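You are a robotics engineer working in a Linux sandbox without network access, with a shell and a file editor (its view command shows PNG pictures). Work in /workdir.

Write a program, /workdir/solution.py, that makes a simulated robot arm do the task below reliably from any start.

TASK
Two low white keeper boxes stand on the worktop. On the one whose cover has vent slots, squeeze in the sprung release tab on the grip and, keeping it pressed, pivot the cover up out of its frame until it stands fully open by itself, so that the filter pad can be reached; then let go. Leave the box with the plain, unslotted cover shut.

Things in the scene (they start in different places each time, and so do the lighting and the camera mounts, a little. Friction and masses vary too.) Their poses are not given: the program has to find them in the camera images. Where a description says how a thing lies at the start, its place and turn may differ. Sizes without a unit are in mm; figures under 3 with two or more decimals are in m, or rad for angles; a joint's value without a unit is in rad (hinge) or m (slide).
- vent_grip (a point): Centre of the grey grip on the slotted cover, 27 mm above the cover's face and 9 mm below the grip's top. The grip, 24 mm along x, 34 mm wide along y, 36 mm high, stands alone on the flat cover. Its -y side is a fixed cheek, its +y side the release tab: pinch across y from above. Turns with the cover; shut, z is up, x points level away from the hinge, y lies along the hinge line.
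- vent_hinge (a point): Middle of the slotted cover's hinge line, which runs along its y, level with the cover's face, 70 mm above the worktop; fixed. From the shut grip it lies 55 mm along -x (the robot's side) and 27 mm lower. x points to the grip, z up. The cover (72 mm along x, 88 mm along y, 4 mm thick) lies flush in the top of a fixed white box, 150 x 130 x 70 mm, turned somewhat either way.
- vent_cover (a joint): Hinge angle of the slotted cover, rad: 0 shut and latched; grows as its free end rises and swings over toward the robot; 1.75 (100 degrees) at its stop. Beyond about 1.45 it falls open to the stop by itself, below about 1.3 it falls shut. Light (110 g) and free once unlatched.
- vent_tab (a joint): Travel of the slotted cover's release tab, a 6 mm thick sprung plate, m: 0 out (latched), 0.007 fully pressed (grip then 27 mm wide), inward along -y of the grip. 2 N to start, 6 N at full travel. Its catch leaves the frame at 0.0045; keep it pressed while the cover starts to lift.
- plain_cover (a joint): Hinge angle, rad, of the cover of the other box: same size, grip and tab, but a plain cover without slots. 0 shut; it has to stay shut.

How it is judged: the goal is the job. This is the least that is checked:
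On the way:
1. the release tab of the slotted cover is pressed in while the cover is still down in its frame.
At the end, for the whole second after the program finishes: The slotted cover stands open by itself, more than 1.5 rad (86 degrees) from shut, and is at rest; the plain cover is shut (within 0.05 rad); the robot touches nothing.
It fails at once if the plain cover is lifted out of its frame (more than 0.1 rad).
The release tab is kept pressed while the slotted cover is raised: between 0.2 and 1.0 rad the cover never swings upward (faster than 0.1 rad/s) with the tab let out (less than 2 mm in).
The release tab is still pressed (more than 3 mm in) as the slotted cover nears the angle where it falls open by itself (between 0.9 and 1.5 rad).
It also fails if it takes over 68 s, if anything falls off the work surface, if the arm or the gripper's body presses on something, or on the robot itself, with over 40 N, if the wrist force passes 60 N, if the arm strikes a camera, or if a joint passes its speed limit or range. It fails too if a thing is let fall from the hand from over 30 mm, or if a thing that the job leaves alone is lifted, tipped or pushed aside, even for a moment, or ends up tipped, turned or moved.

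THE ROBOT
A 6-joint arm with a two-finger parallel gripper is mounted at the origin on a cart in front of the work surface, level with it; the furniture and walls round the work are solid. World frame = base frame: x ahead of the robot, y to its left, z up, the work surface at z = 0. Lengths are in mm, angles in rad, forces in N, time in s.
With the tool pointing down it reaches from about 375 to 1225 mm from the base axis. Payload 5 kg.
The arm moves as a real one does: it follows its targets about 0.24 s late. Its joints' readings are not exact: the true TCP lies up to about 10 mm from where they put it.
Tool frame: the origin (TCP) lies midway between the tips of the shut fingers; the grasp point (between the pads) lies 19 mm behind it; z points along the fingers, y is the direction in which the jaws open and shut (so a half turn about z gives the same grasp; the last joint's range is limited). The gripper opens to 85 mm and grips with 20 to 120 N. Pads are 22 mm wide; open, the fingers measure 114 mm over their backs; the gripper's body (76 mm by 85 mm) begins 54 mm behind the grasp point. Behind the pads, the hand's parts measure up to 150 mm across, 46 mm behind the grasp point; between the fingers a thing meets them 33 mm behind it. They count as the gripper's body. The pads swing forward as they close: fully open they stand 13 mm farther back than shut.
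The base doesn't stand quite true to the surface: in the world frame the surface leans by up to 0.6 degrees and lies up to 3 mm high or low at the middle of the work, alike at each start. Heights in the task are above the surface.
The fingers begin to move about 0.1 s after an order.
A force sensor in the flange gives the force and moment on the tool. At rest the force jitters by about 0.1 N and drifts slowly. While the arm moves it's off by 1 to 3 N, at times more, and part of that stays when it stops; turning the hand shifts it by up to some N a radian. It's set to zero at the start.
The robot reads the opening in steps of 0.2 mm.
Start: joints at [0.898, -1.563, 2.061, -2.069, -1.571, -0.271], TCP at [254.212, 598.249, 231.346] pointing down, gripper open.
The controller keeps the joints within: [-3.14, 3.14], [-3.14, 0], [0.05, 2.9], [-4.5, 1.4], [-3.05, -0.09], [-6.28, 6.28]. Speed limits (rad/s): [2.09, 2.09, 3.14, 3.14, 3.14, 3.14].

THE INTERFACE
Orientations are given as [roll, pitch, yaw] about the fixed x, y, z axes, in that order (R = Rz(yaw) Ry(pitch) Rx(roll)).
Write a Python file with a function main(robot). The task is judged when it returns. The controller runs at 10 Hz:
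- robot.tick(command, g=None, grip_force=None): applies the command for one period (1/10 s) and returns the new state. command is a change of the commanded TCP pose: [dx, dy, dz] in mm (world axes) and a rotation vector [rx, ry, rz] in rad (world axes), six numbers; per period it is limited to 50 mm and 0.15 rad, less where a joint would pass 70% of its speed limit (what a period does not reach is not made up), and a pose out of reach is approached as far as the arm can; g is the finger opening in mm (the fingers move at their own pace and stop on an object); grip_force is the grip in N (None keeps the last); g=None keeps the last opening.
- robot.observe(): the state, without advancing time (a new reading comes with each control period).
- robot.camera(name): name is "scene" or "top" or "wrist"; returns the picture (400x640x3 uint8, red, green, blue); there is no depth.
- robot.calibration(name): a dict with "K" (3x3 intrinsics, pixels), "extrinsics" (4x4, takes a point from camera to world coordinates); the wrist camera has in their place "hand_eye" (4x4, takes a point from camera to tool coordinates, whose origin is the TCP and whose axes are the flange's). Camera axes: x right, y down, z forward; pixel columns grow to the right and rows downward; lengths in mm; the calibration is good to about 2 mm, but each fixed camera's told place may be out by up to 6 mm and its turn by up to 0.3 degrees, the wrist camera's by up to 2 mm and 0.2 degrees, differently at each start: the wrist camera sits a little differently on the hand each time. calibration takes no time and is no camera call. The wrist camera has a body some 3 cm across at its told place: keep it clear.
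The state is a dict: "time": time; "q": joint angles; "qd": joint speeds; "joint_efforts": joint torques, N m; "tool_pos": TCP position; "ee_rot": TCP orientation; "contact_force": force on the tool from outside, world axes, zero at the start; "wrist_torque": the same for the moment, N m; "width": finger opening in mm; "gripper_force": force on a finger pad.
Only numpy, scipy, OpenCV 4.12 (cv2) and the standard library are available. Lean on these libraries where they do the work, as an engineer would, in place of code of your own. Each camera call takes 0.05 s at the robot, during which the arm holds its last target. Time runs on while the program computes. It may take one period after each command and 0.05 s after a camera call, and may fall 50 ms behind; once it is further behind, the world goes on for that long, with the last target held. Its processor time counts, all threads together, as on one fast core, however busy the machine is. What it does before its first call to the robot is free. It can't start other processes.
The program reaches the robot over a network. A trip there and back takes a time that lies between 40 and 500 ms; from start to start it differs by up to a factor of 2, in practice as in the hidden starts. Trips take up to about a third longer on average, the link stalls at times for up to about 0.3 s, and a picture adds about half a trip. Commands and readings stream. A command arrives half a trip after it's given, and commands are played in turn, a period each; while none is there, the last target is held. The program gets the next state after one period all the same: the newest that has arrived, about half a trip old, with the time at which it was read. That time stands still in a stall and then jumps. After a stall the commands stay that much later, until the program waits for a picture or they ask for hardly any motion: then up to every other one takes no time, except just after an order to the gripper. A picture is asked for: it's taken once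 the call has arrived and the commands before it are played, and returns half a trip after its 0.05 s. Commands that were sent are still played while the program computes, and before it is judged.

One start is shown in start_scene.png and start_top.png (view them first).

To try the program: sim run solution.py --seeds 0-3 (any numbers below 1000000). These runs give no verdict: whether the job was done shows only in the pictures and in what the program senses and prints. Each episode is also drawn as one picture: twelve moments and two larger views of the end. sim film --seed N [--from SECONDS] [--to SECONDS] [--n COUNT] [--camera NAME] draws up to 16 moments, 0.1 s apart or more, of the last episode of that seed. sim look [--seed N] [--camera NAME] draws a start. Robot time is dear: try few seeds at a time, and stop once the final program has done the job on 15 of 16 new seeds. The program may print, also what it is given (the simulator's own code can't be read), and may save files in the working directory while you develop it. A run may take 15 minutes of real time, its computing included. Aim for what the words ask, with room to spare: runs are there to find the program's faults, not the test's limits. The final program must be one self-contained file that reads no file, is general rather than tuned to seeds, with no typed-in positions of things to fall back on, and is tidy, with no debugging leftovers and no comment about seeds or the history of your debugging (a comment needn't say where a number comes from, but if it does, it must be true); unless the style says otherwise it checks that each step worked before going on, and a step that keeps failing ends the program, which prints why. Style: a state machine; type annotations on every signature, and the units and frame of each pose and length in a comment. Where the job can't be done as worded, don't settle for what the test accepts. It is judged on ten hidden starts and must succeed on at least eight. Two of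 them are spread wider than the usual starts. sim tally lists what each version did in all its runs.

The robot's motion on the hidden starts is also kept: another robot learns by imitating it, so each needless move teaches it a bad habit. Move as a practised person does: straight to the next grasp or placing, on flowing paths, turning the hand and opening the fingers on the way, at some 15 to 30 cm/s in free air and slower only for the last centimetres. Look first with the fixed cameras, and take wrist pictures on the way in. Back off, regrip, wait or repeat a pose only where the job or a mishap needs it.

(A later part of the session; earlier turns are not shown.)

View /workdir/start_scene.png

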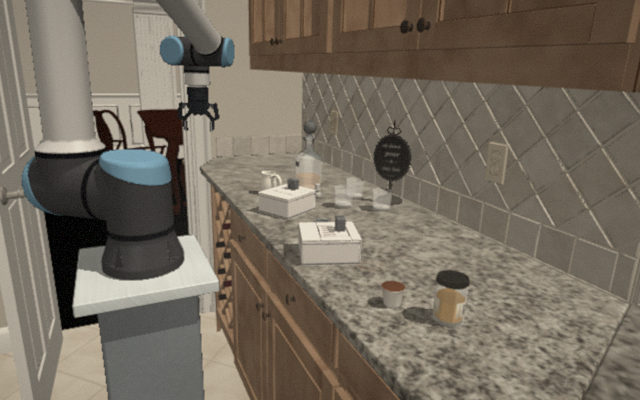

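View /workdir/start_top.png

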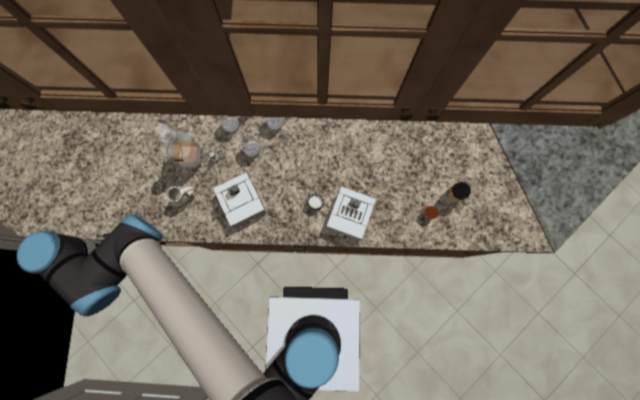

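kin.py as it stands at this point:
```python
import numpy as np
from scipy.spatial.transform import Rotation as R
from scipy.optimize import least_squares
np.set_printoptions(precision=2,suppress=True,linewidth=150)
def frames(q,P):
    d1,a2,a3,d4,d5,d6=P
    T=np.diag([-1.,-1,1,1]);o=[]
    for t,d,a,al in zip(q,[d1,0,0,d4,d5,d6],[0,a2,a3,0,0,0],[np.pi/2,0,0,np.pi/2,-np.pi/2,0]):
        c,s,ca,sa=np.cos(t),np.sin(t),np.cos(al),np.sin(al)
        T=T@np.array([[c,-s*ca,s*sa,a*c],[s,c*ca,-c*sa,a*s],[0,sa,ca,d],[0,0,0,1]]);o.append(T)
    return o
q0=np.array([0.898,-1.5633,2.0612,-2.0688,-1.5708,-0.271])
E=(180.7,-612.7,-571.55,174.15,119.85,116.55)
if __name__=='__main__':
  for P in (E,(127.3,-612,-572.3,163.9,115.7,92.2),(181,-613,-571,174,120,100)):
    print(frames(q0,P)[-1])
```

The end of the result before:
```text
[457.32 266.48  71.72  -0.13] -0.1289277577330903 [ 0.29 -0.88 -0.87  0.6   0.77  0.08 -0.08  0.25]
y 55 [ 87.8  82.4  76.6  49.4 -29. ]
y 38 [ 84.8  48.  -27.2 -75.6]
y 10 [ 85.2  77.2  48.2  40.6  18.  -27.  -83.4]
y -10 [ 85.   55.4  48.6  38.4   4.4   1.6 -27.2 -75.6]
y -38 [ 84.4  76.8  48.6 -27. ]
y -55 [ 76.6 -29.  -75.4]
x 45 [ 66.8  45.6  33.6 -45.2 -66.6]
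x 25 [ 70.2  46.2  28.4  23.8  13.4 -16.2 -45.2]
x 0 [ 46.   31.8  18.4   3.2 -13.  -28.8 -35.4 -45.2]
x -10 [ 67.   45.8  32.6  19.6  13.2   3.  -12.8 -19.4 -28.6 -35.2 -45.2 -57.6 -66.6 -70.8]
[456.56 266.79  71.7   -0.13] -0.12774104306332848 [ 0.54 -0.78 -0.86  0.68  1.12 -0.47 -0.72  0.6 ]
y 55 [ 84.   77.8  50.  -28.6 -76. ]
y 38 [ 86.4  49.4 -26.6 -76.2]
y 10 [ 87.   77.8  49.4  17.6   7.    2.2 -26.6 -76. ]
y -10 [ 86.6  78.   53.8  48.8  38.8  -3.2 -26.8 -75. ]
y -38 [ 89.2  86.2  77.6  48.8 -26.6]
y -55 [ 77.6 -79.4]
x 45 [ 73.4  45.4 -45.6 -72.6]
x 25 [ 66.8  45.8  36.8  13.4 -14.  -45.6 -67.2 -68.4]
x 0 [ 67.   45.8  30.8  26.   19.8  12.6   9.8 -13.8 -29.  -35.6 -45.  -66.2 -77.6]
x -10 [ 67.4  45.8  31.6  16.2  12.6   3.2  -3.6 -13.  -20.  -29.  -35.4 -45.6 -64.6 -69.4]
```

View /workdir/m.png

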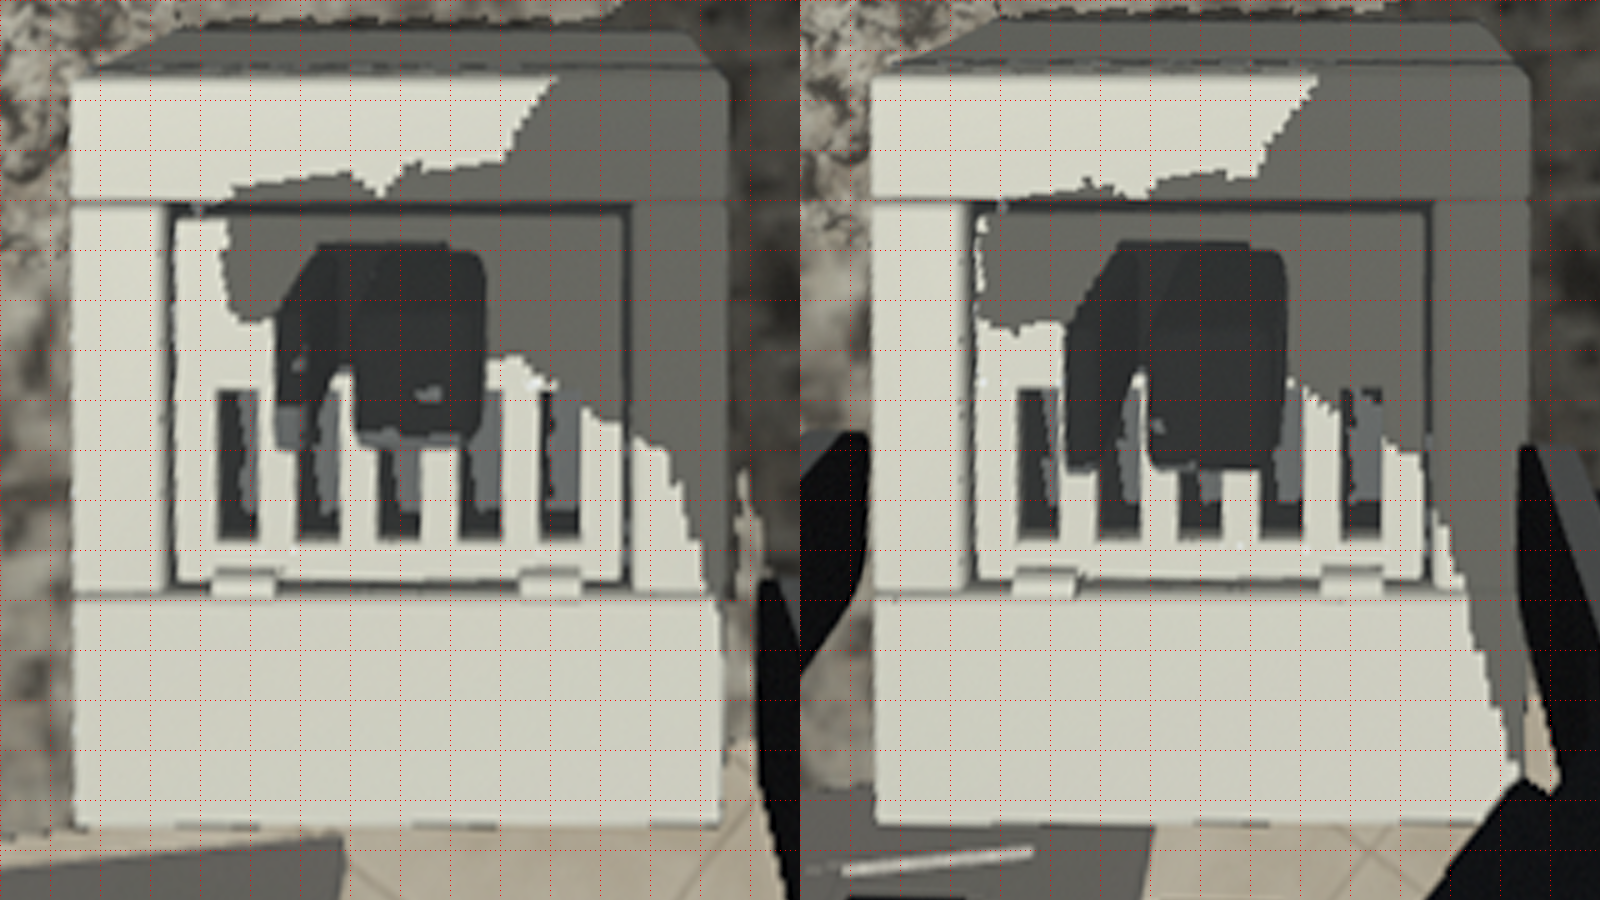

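```bash
cd /workdir; cat > solution.py <<'E'
"""Open the slotted cover of a keeper box and leave the plain one shut.

The top camera finds the slotted box and one wrist picture on the way in refines its pose. The
hand pinches the grip, which presses the tab, and carries it round the hinge. The jaws close
along the hinge line, so the grip swivels between the pads while the hand keeps its orientation:
between the wall cupboards and its own base the arm has no room to turn with the cover.

Units: mm, rad, N, s. Frames:
  world  the robot's base: x ahead, y left, z up.
  tool   origin at the TCP, z along the fingers, y across the jaws, the camera on the +x side.
  box    origin at the middle of the hinge line, x toward the shut grip, y along the hinge, z up.
"""
from dataclasses import dataclass
from enum import Enum, auto
from typing import Any, Callable, Iterator, Optional

import cv2
import numpy as np
from scipy.ndimage import map_coordinates
from scipy.optimize import minimize
from scipy.spatial.transform import Rotation

Array = np.ndarray

# The box: mm in the box frame, unless noted.
HINGE_HEIGHT = 70.0                      # world z
BOX_X, BOX_Y = (-50.0, 100.0), (-65.0, 65.0)
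SEAM_X, SEAM_Y = (-1.8, 73.3), (-45.3, 45.3)  # middle of the dark gap round the cover
GRIP_X, GRIP_Y = (43.0, 67.0), (-17.0, 17.0)
SLOT_X = (7.0, 37.0)
SLOT_PITCH = 16.0
SLOT_YS = SLOT_PITCH * np.arange(-2, 3)
PINCH = np.array([55.0, -3.5, 25.0])     # on the mid-plane of the squeezed grip, cover shut
SWING_ANGLE = 1.72                       # rad about the hinge, just short of the cover's stop

# The hand: mm along the tool's z (distances) or y (openings).
PAD_TO_TCP = 19.0
PAD_TO_WRIST = 271.0
STANDOFF = 75.0                          # from the grip, for looking and after letting go
WIDE_OPENING = 85.0                      # keeps the fingers out of the wrist camera's view
NARROW_OPENING = 56.0
PRESSED_WIDTHS = (24.0, 29.0)            # openings at which the grip is held and unlatched
GRIP_FORCE = 20.0                        # N: well over the tab's spring, yet lets the grip swivel

# Room for the arm's wrist: mm, world frame.
WRIST_MAX_X = 530.0                      # clear of the wall cupboards
WRIST_MIN_RADIUS = 385.0                 # from the base axis

PERIOD = 0.1                             # s
TRAVEL_SPEED, NEAR_SPEED, SWING_SPEED = 280.0, 120.0, 60.0  # mm/s
TURN_SPEED = 1.0                         # rad/s
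RAMP_TIME = 0.6                          # s
BUMP_FORCE, JAM_FORCE = 15.0, 35.0       # N, change since the start of a move
MAX_FAILURES = 3


class State(Enum):
    SURVEY = auto()
    APPROACH = auto()
    INSPECT = auto()
    DESCEND = auto()
    SQUEEZE = auto()
    SWING = auto()
    RELEASE = auto()
    VERIFY = auto()
    BACK_OFF = auto()
    DONE = auto()


class StepFailed(Exception):
    """A step's check failed; `resume` is the state from which to try again."""

    def __init__(self, reason: str, resume: State) -> None:
        super().__init__(reason)
        self.resume = resume


@dataclass(frozen=True)
class Pose:
    """A frame's origin (mm) and orientation in the world frame."""
    position: Array
    rotation: Rotation

    def to_world(self, points: Array) -> Array:
        """Points in this frame (mm) -> world frame (mm)."""
        return points @ self.rotation.as_matrix().T + self.position

    def matrix(self) -> Array:
        """4x4 transform from this frame to the world frame (mm)."""
        return np.vstack([np.c_[self.rotation.as_matrix(), self.position], [0, 0, 0, 1]])


def level_pose(x: float, y: float, z: float, yaw: float) -> Pose:
    """An upright frame at x, y, z (mm, world), turned by yaw (rad) about the world's z."""
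    return Pose(np.array([x, y, z]), Rotation.from_euler("z", yaw))


# ------------------------------------------------------------------------------------ vision

@dataclass(frozen=True)
class View:
    """A one-channel picture and its 3x4 projection from the world frame (mm) to pixels."""
    image: Array
    projection: Array

    def sample(self, points: Array) -> Array:
        """The picture's values at points (..., 3; mm, world)."""
        u, v, depth = np.moveaxis(points @ self.projection[:, :3].T + self.projection[:, 3], -1, 0)
        return map_coordinates(self.image, [v / depth, u / depth], order=1, mode="nearest")

    def blurred(self, sigma: float) -> "View":
        """The same view smoothed over sigma pixels."""
        return View(cv2.GaussianBlur(self.image, (0, 0), sigma), self.projection)


def make_view(rgb: Array, intrinsics: Array, camera_to_world: Array) -> View:
    """A view of log brightness, whose contrasts are alike in light and shade (4x4 pose in mm)."""
    image = np.log(rgb.astype(np.float32).mean(axis=2) + 5.0)
    return View(image, np.asarray(intrinsics) @ np.linalg.inv(camera_to_world)[:3])


def grid(xs: Array, ys: Array, z: float = 0.0) -> Array:
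    """Points (len(xs), len(ys), 3) on a level plane; mm, in the frame of the arguments."""
    x, y = np.meshgrid(xs, ys, indexing="ij")
    return np.stack([x, y, np.full(x.shape, z)], axis=-1)


def box_template(yaw: float, offsets: Array) -> Array:
    """Whiteness of a box turned by yaw (rad) at offsets (mm, world axes) from its top's middle."""
    points = level_pose(np.mean(BOX_X), 0.0, 0.0, -yaw).to_world(grid(offsets, offsets))

    def outside(xs: tuple[float, float], ys: tuple[float, float]) -> Array:
        """How far each point lies outside a rectangle (mm, box frame); negative within it."""
        x, y = points[..., 0], points[..., 1]
        return np.max([xs[0] - x, x - xs[1], ys[0] - y, y - ys[1]], axis=0)

    top = np.clip(0.5 - outside(BOX_X, BOX_Y) / 5.0, 0.0, 1.0)
    grip = np.clip(0.5 - outside(GRIP_X, GRIP_Y) / 10.0, 0.0, 1.0)
    seam = np.exp(-(outside(SEAM_X, SEAM_Y) / 3.0) ** 2)
    return (top - 1.5 * grip - 0.6 * seam).astype(np.float32)


def find_boxes(view: View) -> list[Pose]:
    """Box frames of up to two boxes that the top view shows ahead of the robot."""
    cell, half = 3.0, 36                 # mm per map cell; half a template's side in cells
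    plane = grid(np.arange(220.0, 850.0, cell), np.arange(-650.0, 650.0, cell), HINGE_HEIGHT)
    chart = np.exp(view.sample(plane))
    offsets = cell * np.arange(-half, half + 1)
    yaws = np.radians(np.arange(-75, 76, 3))
    scores = np.array([cv2.matchTemplate(chart, box_template(yaw, offsets), cv2.TM_CCOEFF_NORMED)
                       for yaw in yaws])
    middles = plane[half:-half, half:-half]  # mm, world
    boxes = []
    while len(boxes) < 2 and scores.max() > 0.35:
        turn, row, column = np.unravel_index(scores.argmax(), scores.shape)
        middle = level_pose(*middles[row, column], yaws[turn])
        boxes.append(Pose(middle.to_world(np.array([-np.mean(BOX_X), 0, 0])), middle.rotation))
        scores[:, np.linalg.norm(middles - middle.position, axis=-1) < np.ptp(BOX_Y)] = 0.0
    return boxes


def vent_darkness(view: View, box: Pose) -> float:
    """How much darker the place of the slots is than the box's bare top (log ratio)."""
    ys = np.linspace(SLOT_YS[0], SLOT_YS[-1], 33)                # mm, box frame
    vent = grid(np.linspace(SLOT_X[0] + 3, SLOT_X[1] - 8, 8), ys)
    bare = grid(np.linspace(BOX_X[0] + 12, SEAM_X[0] - 12, 8), ys)
    return float(view.sample(box.to_world(bare)).mean() - view.sample(box.to_world(vent)).mean())


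def slot_contrast(view: View, box: Pose) -> float:
    """How much darker the slots are than the ribs beside them (log ratio), seen from close by."""
    slots = grid(np.linspace(SLOT_X[0] + 2, SLOT_X[0] + 12, 6), SLOT_YS)  # mm, box frame
    aside = np.array([0.0, SLOT_PITCH / 2, 0.0])
    ribs = view.sample(box.to_world(np.array([slots - aside, slots + aside])))
    return float(np.median(ribs - view.sample(box.to_world(slots))))


def fit_seam(view: View, guess: Pose) -> tuple[Pose, float]:
    """The box frame that fits the seam round the cover, and the share seen of its worst side."""
    lines = cv2.morphologyEx(view.image, cv2.MORPH_BLACKHAT, np.ones((7, 7), np.uint8))
    ridges = View(np.minimum(lines, 0.6), view.projection)
    corners = grid(np.array(SEAM_X), np.array(SEAM_Y)).reshape(4, 3)[[0, 1, 3, 2]]
    seam = np.linspace(corners, np.roll(corners, 1, axis=0), 60)  # (point, side, 3); mm, box frame

    coarse, fine = ridges.blurred(2.0), ridges.blurred(1.0)
    steps = np.arange(-30.0, 31.0, 2.0)
    shifts = grid(steps, steps).reshape(-1, 3)                    # mm, world axes
    yaws = guess.rotation.as_rotvec()[2] + np.radians(np.arange(-8, 9, 2))
    outlines = np.array([level_pose(*guess.position, yaw).to_world(seam[::3].reshape(-1, 3))
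                         for yaw in yaws])
    scores = coarse.sample(outlines[:, None] + shifts[None, :, None]).mean(axis=2)
    turn, shift = np.unravel_index(scores.argmax(), scores.shape)

    def cost(parameters: Array) -> float:
        """Misfit of a box frame given as x, y, z (mm, world) and yaw (rad)."""
        return -float(fine.sample(level_pose(*parameters).to_world(seam)).mean())

    start = np.r_[guess.position + shifts[shift], yaws[turn]]
    simplex = start + np.vstack([np.zeros(4), np.diag([1.5, 1.5, 5.0, 0.02])])
    fit = minimize(cost, start, method="Nelder-Mead",
                   options={"initial_simplex": simplex, "xatol": 0.02})
    box = level_pose(*fit.x)
    return box, float((fine.sample(box.to_world(seam)) > 0.12).mean(axis=0).min())


# ------------------------------------------------------------------------------------ motion

def progress(cruise_time: float) -> Array:
    """Share of a path done after each period; cruise_time (s) is its duration at full speed."""
    count = int(np.ceil((max(cruise_time, RAMP_TIME) + RAMP_TIME) / PERIOD))
    times = (np.arange(count) + 0.5) * PERIOD
    ramp = np.minimum(np.minimum(times, times[::-1]) / RAMP_TIME, 1.0)
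    speeds = np.sin(ramp * np.pi / 2) ** 2
    return np.cumsum(speeds) / speeds.sum()


def straight_path(start: Pose, goal: Pose, speed: float) -> Iterator[Pose]:
    """Tool poses (world), one a period, along a line at up to speed (mm/s), turning on the way."""
    shift = goal.position - start.position
    turn = (goal.rotation * start.rotation.inv()).as_rotvec()
    for share in progress(max(np.linalg.norm(shift) / speed, np.linalg.norm(turn) / TURN_SPEED)):
        yield Pose(start.position + share * shift,
                   Rotation.from_rotvec(share * turn) * start.rotation)


def backed_off(tool: Pose, distance: float) -> Pose:
    """The tool pose (world) drawn back by distance (mm) along its own z."""
    return Pose(tool.to_world(np.array([0.0, 0.0, -distance])), tool.rotation)


def pinch_pose(box: Pose, angle: float, lean: float) -> Pose:
    """Tool pose (world) on the grip at a cover angle (rad), leaning (rad) toward the box's -x."""
    pads = box.to_world(Rotation.from_euler("y", -angle).apply(PINCH))
    rotation = box.rotation * Rotation.from_euler("xy", [np.pi, -lean])
    return backed_off(Pose(pads, rotation), -PAD_TO_TCP)


def choose_lean(box: Pose) -> float:
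    """The least lean of the hand (rad) that leaves the wrist room at both ends of the swing."""
    def cost(lean: float) -> float:
        """How far the wrist leaves its room (mm, world), with the lean (rad) as tie-breaker."""
        first, last = (backed_off(pinch_pose(box, angle, lean), PAD_TO_TCP + PAD_TO_WRIST).position
                       for angle in (0.0, SWING_ANGLE))
        return (max(first[0] - WRIST_MAX_X, 0.0)
                + max(WRIST_MIN_RADIUS - np.hypot(*last[:2]), 0.0) + abs(lean))

    return float(min(np.linspace(-0.1, 0.5, 31), key=cost))


# ----------------------------------------------------------------------------- state machine

class CoverOpener:
    """One method per state: it does its step, checks it and returns the next state."""

    def __init__(self, robot: Any) -> None:
        self.robot = robot
        self.target = self.measured_pose()   # commanded tool pose, world frame
        self.box: Optional[Pose] = None      # the slotted box's frame in the world frame
        self.lean = 0.0                      # rad, see pinch_pose

    def run(self) -> None:
        steps: dict[State, Callable[[], State]] = {
            State.SURVEY: self.survey, State.APPROACH: self.approach,
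            State.INSPECT: self.inspect, State.DESCEND: self.descend,
            State.SQUEEZE: self.squeeze, State.SWING: self.swing,
            State.RELEASE: self.release, State.VERIFY: self.verify,
            State.BACK_OFF: self.back_off,
        }
        failures = dict.fromkeys(steps, 0)
        state = State.SURVEY
        while state is not State.DONE:
            try:
                state = steps[state]()
            except StepFailed as failure:
                failures[state] += 1
                print(f"{state.name} failed: {failure}.")
                if failures[state] >= MAX_FAILURES:
                    print(f"Giving up: {state.name} failed {MAX_FAILURES} times.")
                    return
                state = failure.resume
        print("The slotted cover stands open.")

    def measured_pose(self) -> Pose:
        """The tool pose (mm, world) by the joints' readings."""
        reading = self.robot.observe()
        return Pose(np.array(reading["tool_pos"]), Rotation.from_euler("xyz", reading["ee_rot"]))

    def force(self) -> Array:
        """The force on the tool (N, world axes), the sensor's offset included."""
        return np.array(self.robot.observe()["contact_force"])

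    def width(self) -> float:
        """The finger opening (mm)."""
        return float(self.robot.observe()["width"])

    def tab_pressed(self) -> bool:
        return PRESSED_WIDTHS[0] < self.width() < PRESSED_WIDTHS[1]

    def command(self, pose: Pose, opening: Optional[float] = None) -> None:
        """Spend one period going to a tool pose (mm, world) and, if given, an opening (mm)."""
        turn = (pose.rotation * self.target.rotation.inv()).as_rotvec()
        self.robot.tick(np.r_[pose.position - self.target.position, turn], opening, GRIP_FORCE)
        self.target = pose

    def hold_until(self, done: Callable[[], bool], opening: Optional[float] = None) -> bool:
        """Hold the arm, with an opening (mm) if given, until done(); False if 3 s pass first."""
        for _ in range(round(3.0 / PERIOD)):
            self.command(self.target, opening)
            if done():
                return True
        return False

    def wrist_view(self) -> View:
        rgb = self.robot.camera("wrist")
        calibration = self.robot.calibration("wrist")
        return make_view(rgb, calibration["K"],
                         self.measured_pose().matrix() @ calibration["hand_eye"])

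    def survey(self) -> State:
        """Pick out the slotted box in the top camera's picture."""
        calibration = self.robot.calibration("top")
        view = make_view(self.robot.camera("top"), calibration["K"], calibration["extrinsics"])
        boxes = find_boxes(view)
        darkness = [vent_darkness(view, box) for box in boxes]
        if max(darkness, default=0.0) < 0.12:
            raise StepFailed("the top camera shows no box with a slotted cover", State.SURVEY)
        self.box = boxes[int(np.argmax(darkness))]
        self.lean = choose_lean(self.box)
        return State.APPROACH

    def approach(self) -> State:
        """Travel to just above the grip and let the lagging arm catch up for the picture."""
        goal = backed_off(pinch_pose(self.box, 0.0, self.lean), STANDOFF)
        for pose in straight_path(self.target, goal, TRAVEL_SPEED):
            self.command(pose, WIDE_OPENING)
        for _ in range(3):
            self.command(goal)
        return State.INSPECT

    def inspect(self) -> State:
        """Refine the box's pose with the wrist camera and make sure of the slots."""
        view = self.wrist_view()
        box, seen = fit_seam(view, self.box)
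        if seen < 0.4:
            raise StepFailed("the wrist camera shows no outline of a shut cover", State.INSPECT)
        if slot_contrast(view, box) < 0.2:
            raise StepFailed("the cover under the hand has no slots", State.SURVEY)
        self.box = box
        return State.DESCEND

    def descend(self) -> State:
        """Lower the narrowing fingers to either side of the grip."""
        offset = self.force()
        for pose in straight_path(self.target, pinch_pose(self.box, 0.0, self.lean), NEAR_SPEED):
            self.command(pose, NARROW_OPENING)
            if np.linalg.norm(self.force() - offset) > BUMP_FORCE:
                raise StepFailed("the fingers met something on the way down", State.BACK_OFF)
        return State.SQUEEZE

    def squeeze(self) -> State:
        """Pinch the grip until its width shows that the catch has left the frame."""
        if not self.hold_until(self.tab_pressed, 0.0):
            raise StepFailed(f"the fingers stopped {self.width():.1f} mm apart", State.BACK_OFF)
        return State.SWING

    def swing(self) -> State:
        """Carry the squeezed grip round the hinge."""
        for share in progress(SWING_ANGLE * np.linalg.norm(PINCH) / SWING_SPEED):
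            self.command(pinch_pose(self.box, share * SWING_ANGLE, self.lean))
        return State.RELEASE

    def release(self) -> State:
        """Let go of the grip and draw the hand clear."""
        self.command(self.target)
        if not self.hold_until(lambda: self.width() > np.ptp(GRIP_Y), NARROW_OPENING):
            raise StepFailed("the fingers do not open", State.RELEASE)
        for pose in straight_path(self.target, backed_off(self.target, STANDOFF), NEAR_SPEED):
            self.command(pose)
        return State.VERIFY

    def verify(self) -> State:
        self.wrist_view()
        return State.DONE

    def back_off(self) -> State:
        return State.DONE


def main(robot: Any) -> None:
    cv2.setNumThreads(1)
    CoverOpener(robot).run()
E
cat > tail.py <<'E'

import pickle as _pk
class _Log:
    def __init__(s,r): s.r=r;s.log=[];s.pics=[];s.state='';s.m=None
    def observe(s): return s.r.observe()
    def calibration(s,n): return s.r.calibration(n)
    def camera(s,n):
        im=s.r.camera(n);s.pics.append((n,s.state,im,s.r.observe(),s.r.calibration(n),None if s.m.box is None else s.m.box.matrix(),s.m.target.matrix()));return im
    def tick(s,c,g=None,grip_force=None):
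        o=s.r.tick(c,g,grip_force);s.log.append((s.state,s.m.target.position+c[:3],g,o));return o
def main(robot):
    cv2.setNumThreads(1)
    L=_Log(robot);m=L.m=CoverOpener(L)
    def wrap(n):
        f=getattr(m,n)
        def g():
            L.state=n;return f()
        setattr(m,n,g)
    for st in State:
        if st is not State.DONE: wrap(st.name.lower())
    if 'FAULT' in globals(): FAULT(m)
    m.run()
    key='%d'%int(abs(np.array(robot.calibration('top')['extrinsics'])[0,3])*1000)
    print(key,'t',robot.observe()['time'],'box',m.box.position.round(1),m.box.rotation.as_rotvec()[2].round(3),'lean %.2f'%m.lean)
    L.state='after';L.camera('scene');L.camera('wrist')
    _pk.dump(dict(log=L.log,pics=L.pics,box=m.box.matrix()),open('/workdir/data/r_%s.pkl'%key,'wb'))
E
cat > show.py <<'E'
import pickle,sys
from kin import *
d=pickle.load(open(f'data/r_{sys.argv[1]}.pkl','rb'));B=d['box'];f0=None
for st,t,g,o in d['log']:
    if st=='approach': continue
    if f0 is None: f0=o['contact_force'];m0=o['wrist_torque']
    l=lambda v:' '.join('%6.1f'%x for x in v@B[:3,:3])
    print(st[:4],'%.2f'%o['time'],'|',l(t-B[:3,3]),'|',l(o['tool_pos']-B[:3,3]),'| F',l(o['contact_force']-f0),'| w %.1f gf %.1f'%(o['width'],o['gripper_force']))
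E
cat solution.py tail.py > dev.py; sim run dev.py --seeds 0-1; python3 show.py 236718
```

```text
seed 0: ran (12.27 s, 0.19 s of it while the program computed)
  peaks (forces smoothed over 0.04 s; joint_speed as a share of its limit): {'wrist_N': 25.19, 'joint_speed': 0.24}
  printed:
    The slotted cover stands open.
    236718 t 9.9333 box [433.6 269.2  73.6] -0.132 lean 0.00
seed 1: ran (14.44 s, 0.19 s of it while the program computed)
  peaks (forces smoothed over 0.04 s; joint_speed as a share of its limit): {'wrist_N': 44.57, 'joint_speed': 0.31}
  printed:
    The slotted cover stands open.
    236510 t 11.875 box [ 510.5 -181.7   74. ] 0.733 lean 0.08
seed 0 drawn, picture: /workdir/pics/film_5_0.png
seed 1 drawn, picture: /workdir/pics/film_5_1.png
2 run
desc 3.48 |   56.2   -2.0   77.2 |   56.2   -1.9   77.4 | F    0.0    0.0    0.0 | w 85.0 gf 0.0
desc 3.58 |   56.2   -2.0   75.4 |   56.2   -1.9   77.4 | F   -0.2    0.0   -0.1 | w 85.0 gf 0.0
desc 3.67 |   56.1   -2.1   71.0 |   56.2   -1.9   77.4 | F   -0.2    0.2   -0.2 | w 85.0 gf 0.0
desc 3.77 |   56.0   -2.3   63.5 |   56.2   -1.9   77.4 | F   -0.1    0.1   -0.2 | w 82.6 gf 0.0
desc 3.88 |   55.8   -2.5   53.4 |   56.3   -1.9   77.2 | F   -0.1   -0.1    0.1 | w 69.3 gf 0.0
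desc 3.97 |   55.6   -2.7   41.7 |   56.3   -2.0   76.4 | F   -0.4   -0.0   -0.0 | w 56.8 gf 0.0
desc 4.07 |   55.4   -3.0   30.0 |   56.3   -2.0   73.9 | F   -0.2    0.2    1.2 | w 55.9 gf 0.0
desc 4.17 |   55.2   -3.2   19.8 |   56.2   -2.1   68.7 | F    0.0   -0.4    0.6 | w 55.9 gf 0.0
desc 4.28 |   55.1   -3.4   12.4 |   56.2   -2.2   61.2 | F    0.4   -0.2    0.9 | w 55.9 gf 0.0
desc 4.38 |   55.0   -3.5    7.9 |   56.1   -2.4   51.8 | F   -0.8    0.5    0.3 | w 55.9 gf 0.0
desc 4.47 |   55.0   -3.5    6.2 |   55.9   -2.6   41.2 | F    0.3    0.7   -0.3 | w 55.9 gf 0.0
desc 4.57 |   55.0   -3.5    6.0 |   55.6   -2.9   31.6 | F    0.4    0.3   -0.5 | w 55.9 gf 0.0
sque 4.67 |   55.0   -3.5    6.0 |   55.4   -3.1   21.7 | F   -0.2   -0.4   -0.4 | w 55.9 gf 0.0
sque 4.78 |   55.0   -3.5    6.0 |   55.2   -3.3   14.9 | F   -0.3   -0.7   -0.1 | w 55.9 gf 0.0
sque 4.88 |   55.0   -3.5    6.0 |   55.0   -3.4   10.4 | F   -0.1   -0.4   -0.4 | w 55.9 gf 0.0
sque 4.97 |   55.0   -3.5    6.0 |   55.0   -3.5    8.0 | F   -0.2   -0.1   -0.6 | w 53.6 gf 0.0
sque 5.08 |   55.0   -3.5    6.0 |   55.0   -3.4    7.0 | F   -0.3    3.1    2.8 | w 39.0 gf 1.6
sque 5.17 |   55.0   -3.5    6.0 |   55.5   -2.5    7.0 | F   -8.7   18.4   12.9 | w 26.0 gf 27.0
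swin 5.27 |   55.0   -3.5    6.1 |   55.4   -2.4    7.0 | F   -8.0   14.1   16.9 | w 26.0 gf 28.4
swin 5.38 |   54.6   -3.5    6.9 |   55.5   -2.4    6.9 | F   -9.1   13.8   18.7 | w 26.0 gf 28.8
swin 5.47 |   53.7   -3.5    8.8 |   55.5   -2.4    6.9 | F   -9.5   13.4   19.5 | w 26.0 gf 28.9
swin 5.58 |   51.9   -3.5   11.9 |   55.5   -2.4    6.9 | F   -9.4   13.5   19.2 | w 26.0 gf 28.9
swin 5.67 |   49.2   -3.5   16.1 |   55.4   -2.4    7.0 | F   -7.0   14.2   15.8 | w 26.0 gf 28.4
swin 5.78 |   45.7   -3.5   20.5 |   55.2   -2.4    7.3 | F    2.2   17.6    0.1 | w 26.0 gf 26.1
swin 5.88 |   41.7   -3.5   24.7 |   54.8   -2.4    8.3 | F    6.4   19.7   -6.5 | w 26.0 gf 24.8
swin 5.97 |   37.3   -3.5   28.5 |   53.7   -2.4   10.4 | F    7.3   19.5   -6.1 | w 26.0 gf 24.8
swin 6.08 |   32.6   -3.5   31.8 |   51.9   -2.4   13.5 | F    7.8   20.0   -6.0 | w 26.0 gf 25.0
swin 6.17 |   27.6   -3.5   34.7 |   49.4   -2.4   17.3 | F    8.5   18.6   -4.4 | w 26.0 gf 25.1
swin 6.27 |   22.4   -3.5   37.1 |   46.5   -2.4   21.0 | F    8.5   17.4   -4.3 | w 26.0 gf 25.3
swin 6.38 |   16.9   -3.5   39.0 |   42.5   -2.4   25.4 | F   10.2   17.3   -3.0 | w 26.0 gf 25.5
swin 6.47 |   11.3   -3.5   40.3 |   38.4   -2.4   29.2 | F    9.5   16.8   -1.2 | w 26.0 gf 25.6
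swin 6.58 |    5.6   -3.5   41.2 |   33.9   -2.4   32.6 | F    9.8   15.7   -0.1 | w 26.0 gf 25.8
swin 6.67 |   -0.2   -3.5   41.4 |   29.1   -2.4   35.5 | F   10.6   15.4    1.8 | w 26.0 gf 26.0
swin 6.78 |   -5.9   -3.5   41.1 |   24.0   -2.4   38.0 | F   10.3   14.2    3.2 | w 26.0 gf 26.2
swin 6.88 |  -11.6   -3.5   40.3 |   18.7   -2.4   40.0 | F   10.8   13.7    6.0 | w 26.0 gf 26.4
swin 6.97 |  -17.2   -3.5   38.9 |   13.3   -2.4   41.5 | F   10.4   12.7    8.3 | w 26.0 gf 26.7
swin 7.07 |  -22.6   -3.5   37.0 |    8.2   -2.4   42.4 | F    9.6   11.6   10.7 | w 26.0 gf 27.0
swin 7.17 |  -27.1   -3.5   35.0 |    2.2   -2.4   42.9 | F    8.7   11.1   14.1 | w 26.0 gf 27.4
swin 7.28 |  -30.3   -3.5   33.3 |   -3.5   -2.3   42.7 | F    7.9    9.7   16.6 | w 26.0 gf 27.7
swin 7.38 |  -32.1   -3.5   32.2 |   -9.1   -2.3   41.9 | F    6.0    9.0   20.2 | w 26.0 gf 28.1
swin 7.47 |  -32.8   -3.5   31.7 |  -14.7   -2.3   40.6 | F    3.4    8.7   22.3 | w 26.0 gf 28.4
swin 7.58 |  -32.9   -3.5   31.7 |  -19.8   -2.3   38.9 | F    1.3    9.2   22.7 | w 26.0 gf 28.6
rele 7.67 |  -32.9   -3.5   31.7 |  -24.1   -2.3   37.0 | F   -1.1    9.8   22.1 | w 26.0 gf 28.5
rele 7.78 |  -32.9   -3.5   31.7 |  -27.4   -2.3   35.4 | F   -1.3   11.2   20.3 | w 26.0 gf 28.3
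rele 7.88 |  -32.9   -3.5   31.7 |  -29.5   -2.4   34.3 | F   -1.2   12.0   19.3 | w 26.0 gf 28.1
rele 7.97 |  -32.9   -3.5   31.7 |  -30.6   -2.4   33.7 | F   -1.5   11.8   18.1 | w 26.0 gf 28.0
rele 8.07 |  -32.9   -3.5   31.7 |  -31.2   -2.4   33.3 | F    0.1    5.8    3.8 | w 28.4 gf 2.9
rele 8.17 |  -32.9   -3.5   31.7 |  -32.6   -3.2   32.0 | F    0.7    2.5   -2.1 | w 41.7 gf 1.2
rele 8.28 |  -32.9   -3.5   31.9 |  -32.8   -3.5   31.7 | F    0.2    0.2    0.2 | w 55.6 gf 0.0
rele 8.38 |  -32.9   -3.5   33.4 |  -32.9   -3.5   31.7 | F    0.1    0.1    0.0 | w 55.9 gf 0.0
rele 8.47 |  -32.9   -3.5   37.4 |  -32.9   -3.5   31.7 | F    0.0   -0.0    0.5 | w 55.9 gf 0.0
rele 8.57 |  -32.9   -3.5   44.1 |  -32.9   -3.5   31.7 | F    0.0   -0.1    0.3 | w 55.9 gf 0.0
rele 8.67 |  -32.9   -3.5   53.3 |  -32.9   -3.5   31.9 | F   -0.0   -0.2    0.1 | w 55.9 gf 0.0
rele 8.77 |  -32.9   -3.5   63.8 |  -33.0   -3.5   32.6 | F    0.5    0.1   -0.3 | w 55.9 gf 0.0
rele 8.88 |  -32.9   -3.5   74.5 |  -33.0   -3.5   35.0 | F   -0.2    0.1   -1.0 | w 55.9 gf 0.0
rele 8.97 |  -32.9   -3.5   85.1 |  -33.0   -3.5   39.5 | F   -0.0   -1.0   -0.0 | w 55.9 gf 0.0
rele 9.07 |  -32.9   -3.5   94.2 |  -32.9   -3.5   46.1 | F   -0.3   -0.7   -0.3 | w 55.9 gf 0.0
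rele 9.18 |  -32.9   -3.5  101.0 |  -32.8   -3.4   54.7 | F   -0.1    0.0   -0.2 | w 55.9 gf 0.0
rele 9.28 |  -32.9   -3.5  104.9 |  -32.7   -3.4   64.3 | F   -0.0    0.2    0.4 | w 55.9 gf 0.0
rele 9.38 |  -32.9   -3.5  106.5 |  -32.7   -3.4   74.4 | F   -0.0    0.1   -0.2 | w 55.9 gf 0.0
rele 9.47 |  -32.9   -3.5  106.7 |  -32.6   -3.4   84.0 | F    0.4   -0.5    0.2 | w 55.9 gf 0.0
```

View /workdir/pics/film_5_1.png

```bash
cd /workdir; python3 show.py 236510 | sed -n 12,56p; python3 -c "
import pickle,cv2,numpy as np
rows=[]
for k in (236718,236510):
    d=pickle.load(open(f'data/r_{k}.pkl','rb'))
    rows.append(np.hstack([p[2][60:,120:480] for p in d['pics'] if p[0]=='wrist'][:2]))
cv2.imwrite('m.png',cv2.resize(np.vstack(rows)[...,::-1],None,fx=2,fy=2,interpolation=cv2.INTER_CUBIC))"
```

View /workdir/m.png

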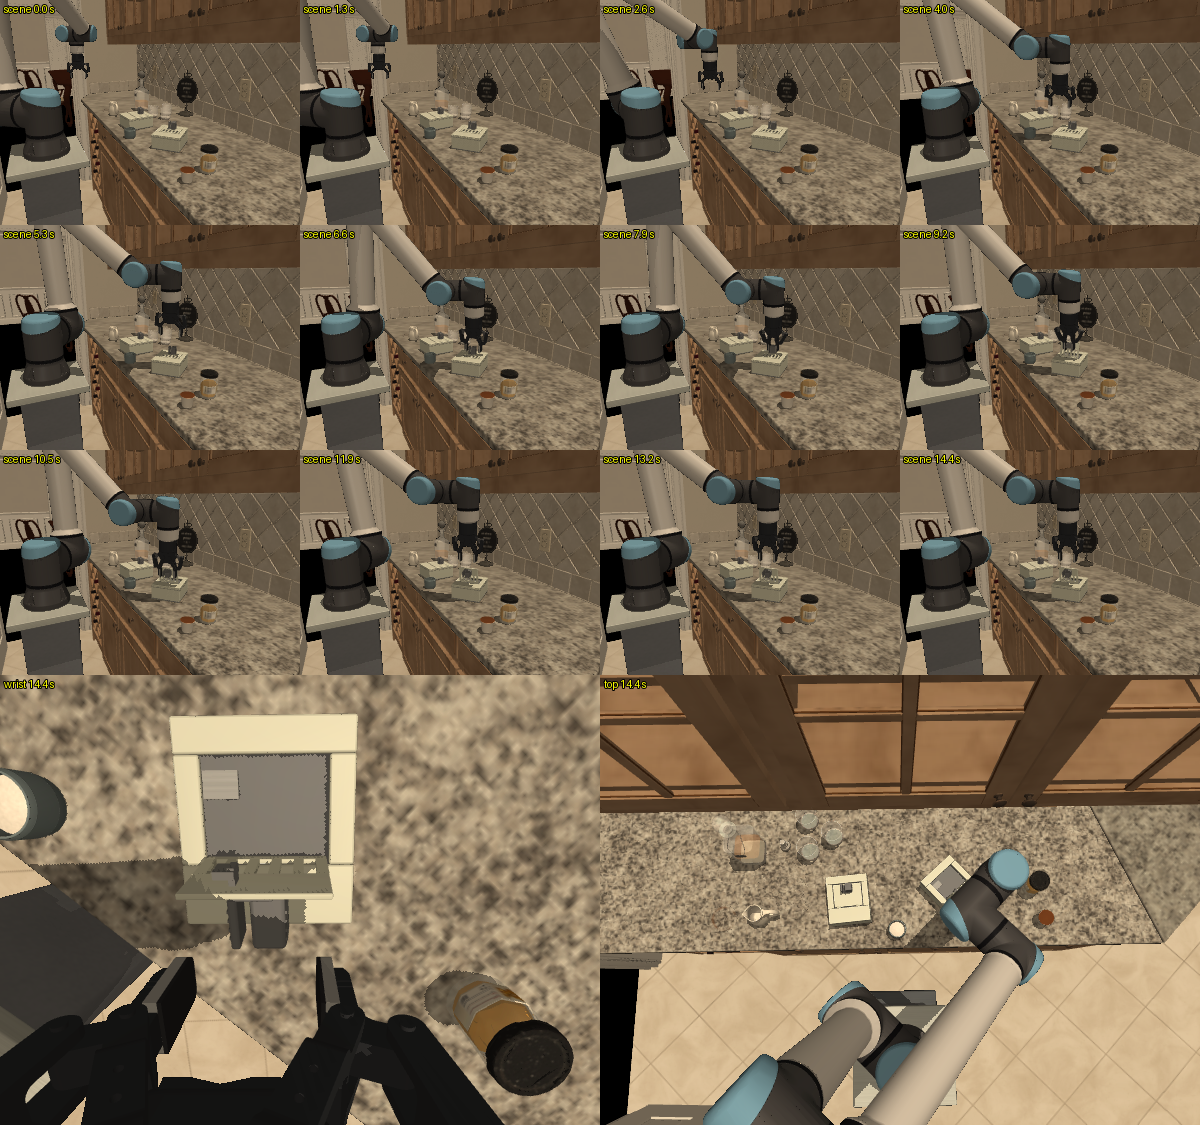

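```text
desc 6.12 |   56.5   -3.5    6.2 |   54.5    4.4   42.9 | F    0.3    0.1   -0.1 | w 55.9 gf 0.0
desc 6.22 |   56.5   -3.5    6.1 |   55.0    2.3   33.4 | F    0.3    0.5    0.8 | w 55.9 gf 0.0
sque 6.32 |   56.5   -3.5    6.1 |   55.5    0.5   24.6 | F   -0.2    0.2   -0.8 | w 55.9 gf 0.0
sque 6.42 |   56.5   -3.5    6.1 |   55.9   -1.1   17.4 | F    0.3    0.0    0.1 | w 55.9 gf 0.0
sque 6.52 |   56.5   -3.5    6.1 |   56.2   -2.1   12.2 | F   -0.1   -0.7   -0.3 | w 55.9 gf 0.0
sque 6.62 |   56.5   -3.5    6.1 |   56.3   -2.8    9.0 | F    0.3   -0.2   -0.5 | w 55.9 gf 0.0
sque 6.72 |   56.5   -3.5    6.1 |   56.4   -3.2    7.4 | F   -0.3   -0.3   -0.0 | w 49.0 gf 0.0
sque 6.82 |   56.5   -3.5    6.1 |   56.5   -3.2    6.6 | F    0.2    4.5    4.1 | w 34.1 gf 2.4
sque 6.92 |   56.5   -3.5    6.1 |   56.6   -2.7    6.3 | F   -5.3   25.6   32.4 | w 26.2 gf 22.3
swin 7.02 |   56.5   -3.5    6.2 |   56.6   -2.7    6.3 | F   -5.6   25.7   33.3 | w 26.2 gf 22.4
swin 7.12 |   56.1   -3.5    6.9 |   56.6   -2.7    6.3 | F   -6.3   26.5   34.2 | w 26.2 gf 22.4
swin 7.22 |   55.2   -3.5    8.8 |   56.6   -2.8    6.3 | F   -6.1   26.8   34.7 | w 26.2 gf 22.4
swin 7.32 |   53.4   -3.5   12.0 |   56.6   -2.7    6.3 | F   -6.4   26.7   35.0 | w 26.2 gf 22.4
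swin 7.42 |   50.7   -3.5   16.1 |   56.6   -2.8    6.3 | F   -6.3   26.6   34.1 | w 26.2 gf 22.4
swin 7.52 |   47.2   -3.5   20.6 |   56.5   -2.8    6.4 | F   -4.3   24.0   28.8 | w 26.2 gf 22.2
swin 7.62 |   43.2   -3.5   24.8 |   56.4   -2.5    6.7 | F    4.8   15.3    8.4 | w 26.2 gf 21.8
swin 7.72 |   38.9   -3.5   28.6 |   55.9   -2.4    7.8 | F   13.7    7.3   -4.6 | w 26.2 gf 22.2
swin 7.82 |   34.2   -3.5   31.9 |   54.7   -2.4   10.2 | F   15.0    8.5   -2.9 | w 26.2 gf 22.0
swin 7.92 |   29.2   -3.5   34.8 |   52.6   -2.4   13.6 | F   15.4    9.7   -1.8 | w 26.2 gf 21.8
swin 8.02 |   23.9   -3.5   37.2 |   49.8   -2.4   17.4 | F   17.1   11.5    0.8 | w 26.2 gf 21.5
swin 8.12 |   18.5   -3.5   39.1 |   46.4   -2.5   21.5 | F   16.9   12.8    2.5 | w 26.2 gf 21.4
swin 8.22 |   12.8   -3.5   40.4 |   42.4   -2.4   25.4 | F   17.1   14.2    3.0 | w 26.2 gf 21.3
swin 8.32 |    7.1   -3.5   41.2 |   38.0   -2.4   28.9 | F   15.4   14.9    5.6 | w 26.2 gf 21.2
swin 8.42 |    1.4   -3.5   41.5 |   33.2   -2.4   32.1 | F   15.5   16.0    7.7 | w 26.2 gf 21.2
swin 8.52 |   -4.4   -3.5   41.2 |   28.2   -2.5   34.8 | F   14.2   17.1    8.8 | w 26.2 gf 21.2
swin 8.62 |  -10.1   -3.5   40.3 |   22.8   -2.5   37.0 | F   13.5   17.6    9.1 | w 26.2 gf 21.2
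swin 8.72 |  -15.7   -3.5   39.0 |   17.3   -2.5   38.7 | F   11.0   17.3    9.7 | w 26.2 gf 21.2
swin 8.82 |  -21.1   -3.5   37.1 |   11.6   -2.5   39.9 | F    9.1   16.4    9.7 | w 26.2 gf 21.3
swin 8.92 |  -25.6   -3.5   35.1 |    5.9   -2.5   40.5 | F    7.5   16.9    8.7 | w 26.2 gf 21.6
swin 9.02 |  -28.8   -3.5   33.3 |    0.1   -2.5   40.5 | F    6.6   15.0    7.6 | w 26.2 gf 21.8
swin 9.12 |  -30.6   -3.5   32.2 |   -5.7   -2.6   40.1 | F    5.6   14.4    8.2 | w 26.2 gf 22.2
swin 9.22 |  -31.3   -3.5   31.8 |  -11.3   -2.6   39.1 | F    5.6   13.9    8.3 | w 26.2 gf 22.5
swin 9.32 |  -31.4   -3.5   31.7 |  -16.7   -2.7   37.6 | F    4.9   13.8    7.2 | w 26.2 gf 22.9
rele 9.42 |  -31.4   -3.5   31.7 |  -21.5   -2.7   35.9 | F    4.2   12.7    6.1 | w 26.2 gf 23.3
rele 9.52 |  -31.4   -3.5   31.7 |  -25.3   -2.7   34.3 | F    4.7   11.3    5.4 | w 26.2 gf 23.8
rele 9.62 |  -31.4   -3.5   31.7 |  -27.9   -2.7   33.0 | F    5.3   10.5    4.5 | w 26.2 gf 24.1
rele 9.72 |  -31.4   -3.5   31.7 |  -29.5   -2.7   32.1 | F    6.0    9.5    3.6 | w 26.2 gf 24.3
rele 9.82 |  -31.4   -3.5   31.7 |  -30.3   -2.7   31.7 | F    5.7    9.3    3.3 | w 26.2 gf 24.5
rele 9.92 |  -31.4   -3.5   31.7 |  -30.9   -2.6   31.3 | F    1.2    4.6   -3.9 | w 33.3 gf 2.2
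rele 10.02 |  -31.4   -3.5   31.7 |  -31.2   -3.2   31.6 | F    0.1    0.0   -0.2 | w 48.2 gf 0.0
rele 10.12 |  -31.4   -3.5   31.9 |  -31.3   -3.5   31.8 | F   -0.0   -0.2   -0.2 | w 55.9 gf 0.0
rele 10.22 |  -31.5   -3.5   33.5 |  -31.4   -3.5   31.8 | F    0.2   -0.4   -0.3 | w 55.9 gf 0.0
rele 10.32 |  -31.8   -3.5   37.4 |  -31.3   -3.5   31.7 | F    0.1   -0.4   -0.1 | w 55.9 gf 0.0
rele 10.41 |  -32.4   -3.5   44.2 |  -31.4   -3.5   31.7 | F    0.2   -0.2    0.0 | w 55.9 gf 0.0
rele 10.52 |  -33.1   -3.5   53.3 |  -31.4   -3.5   31.8 | F    0.1   -0.4    0.0 | w 55.9 gf 0.0
```

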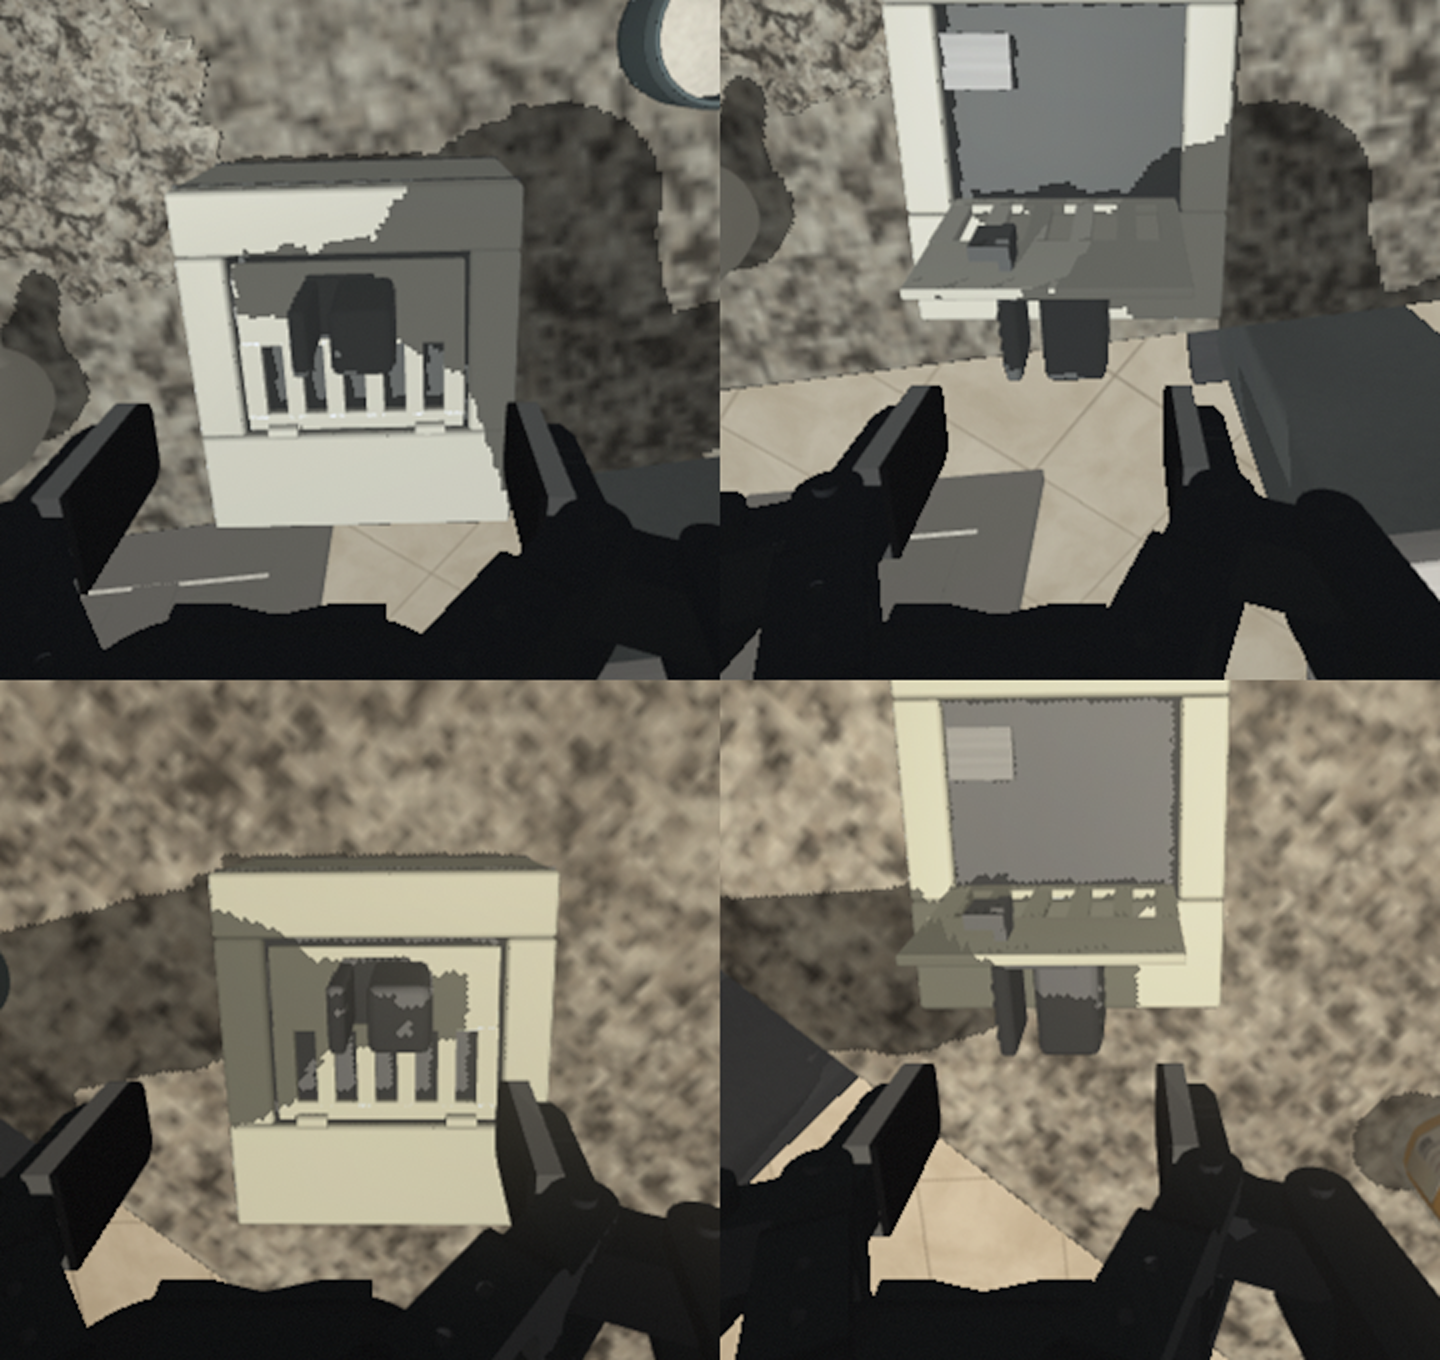

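```bash
cd /workdir; for s in 2 3 4 5 6 7; do sim look --seed $s --camera wrist; done | cut -d' ' -f2 > wl.txt; cat > fing.py <<'E'
import pickle
from solution import *
np.set_printoptions(precision=2,suppress=True,linewidth=150)
ims=[]
for k in (236718,236510):
    p=pickle.load(open(f'data/r_{k}.pkl','rb'))['pics'][1];ims.append(p[2]);c=p[4]
ims+=[cv2.imread(f)[...,::-1] for f in ['pics/look_9.png']+open('wl.txt').read().split()]
out=[]
for im in ims:
    v=make_view(im,c['K'],np.array(c['hand_eye']));e=[]
    for s in(-1,1):
        ys=s*(42.5+np.arange(-6,6.01,.25));pr=v.sample(grid(np.linspace(-5,5,9),ys,-13)).mean(0)
        st=pr[:-4]-pr[4:];e.append((ys[2+st.argmax()],st.max()))
    e=np.array(e);print(e.ravel(),'mid %.2f gap %.2f'%(e[:,0].mean(),np.ptp(e[:,0])))
    out.append(np.exp(v.sample(grid(np.arange(25,-25,-.2),np.arange(-60,60,.2),-13))))
cv2.imwrite('m.png',np.vstack([np.hstack(out[i:i+2]) for i in range(0,8,2)]).clip(0,255).astype('uint8'))
E
python3 fing.py
```

View /workdir/m.png

```text
[-41.     2.14  44.5    1.61] mid 1.75 gap 85.50
[-42.75   2.54  42.25   1.24] mid -0.25 gap 85.00
[-41.25   2.72  44.5    2.54] mid 1.62 gap 85.75
[-41.     3.05  44.     2.7 ] mid 1.50 gap 85.00
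[-41.75   2.85  44.     2.65] mid 1.12 gap 85.75
[-40.75   1.72  43.5    1.57] mid 1.38 gap 84.25
[-40.5    3.23  44.25   3.04] mid 1.88 gap 84.75
[-41.5    3.01  44.75   2.89] mid 1.62 gap 86.25
[-42.25   3.14  43.5    2.7 ] mid 0.62 gap 85.75
```

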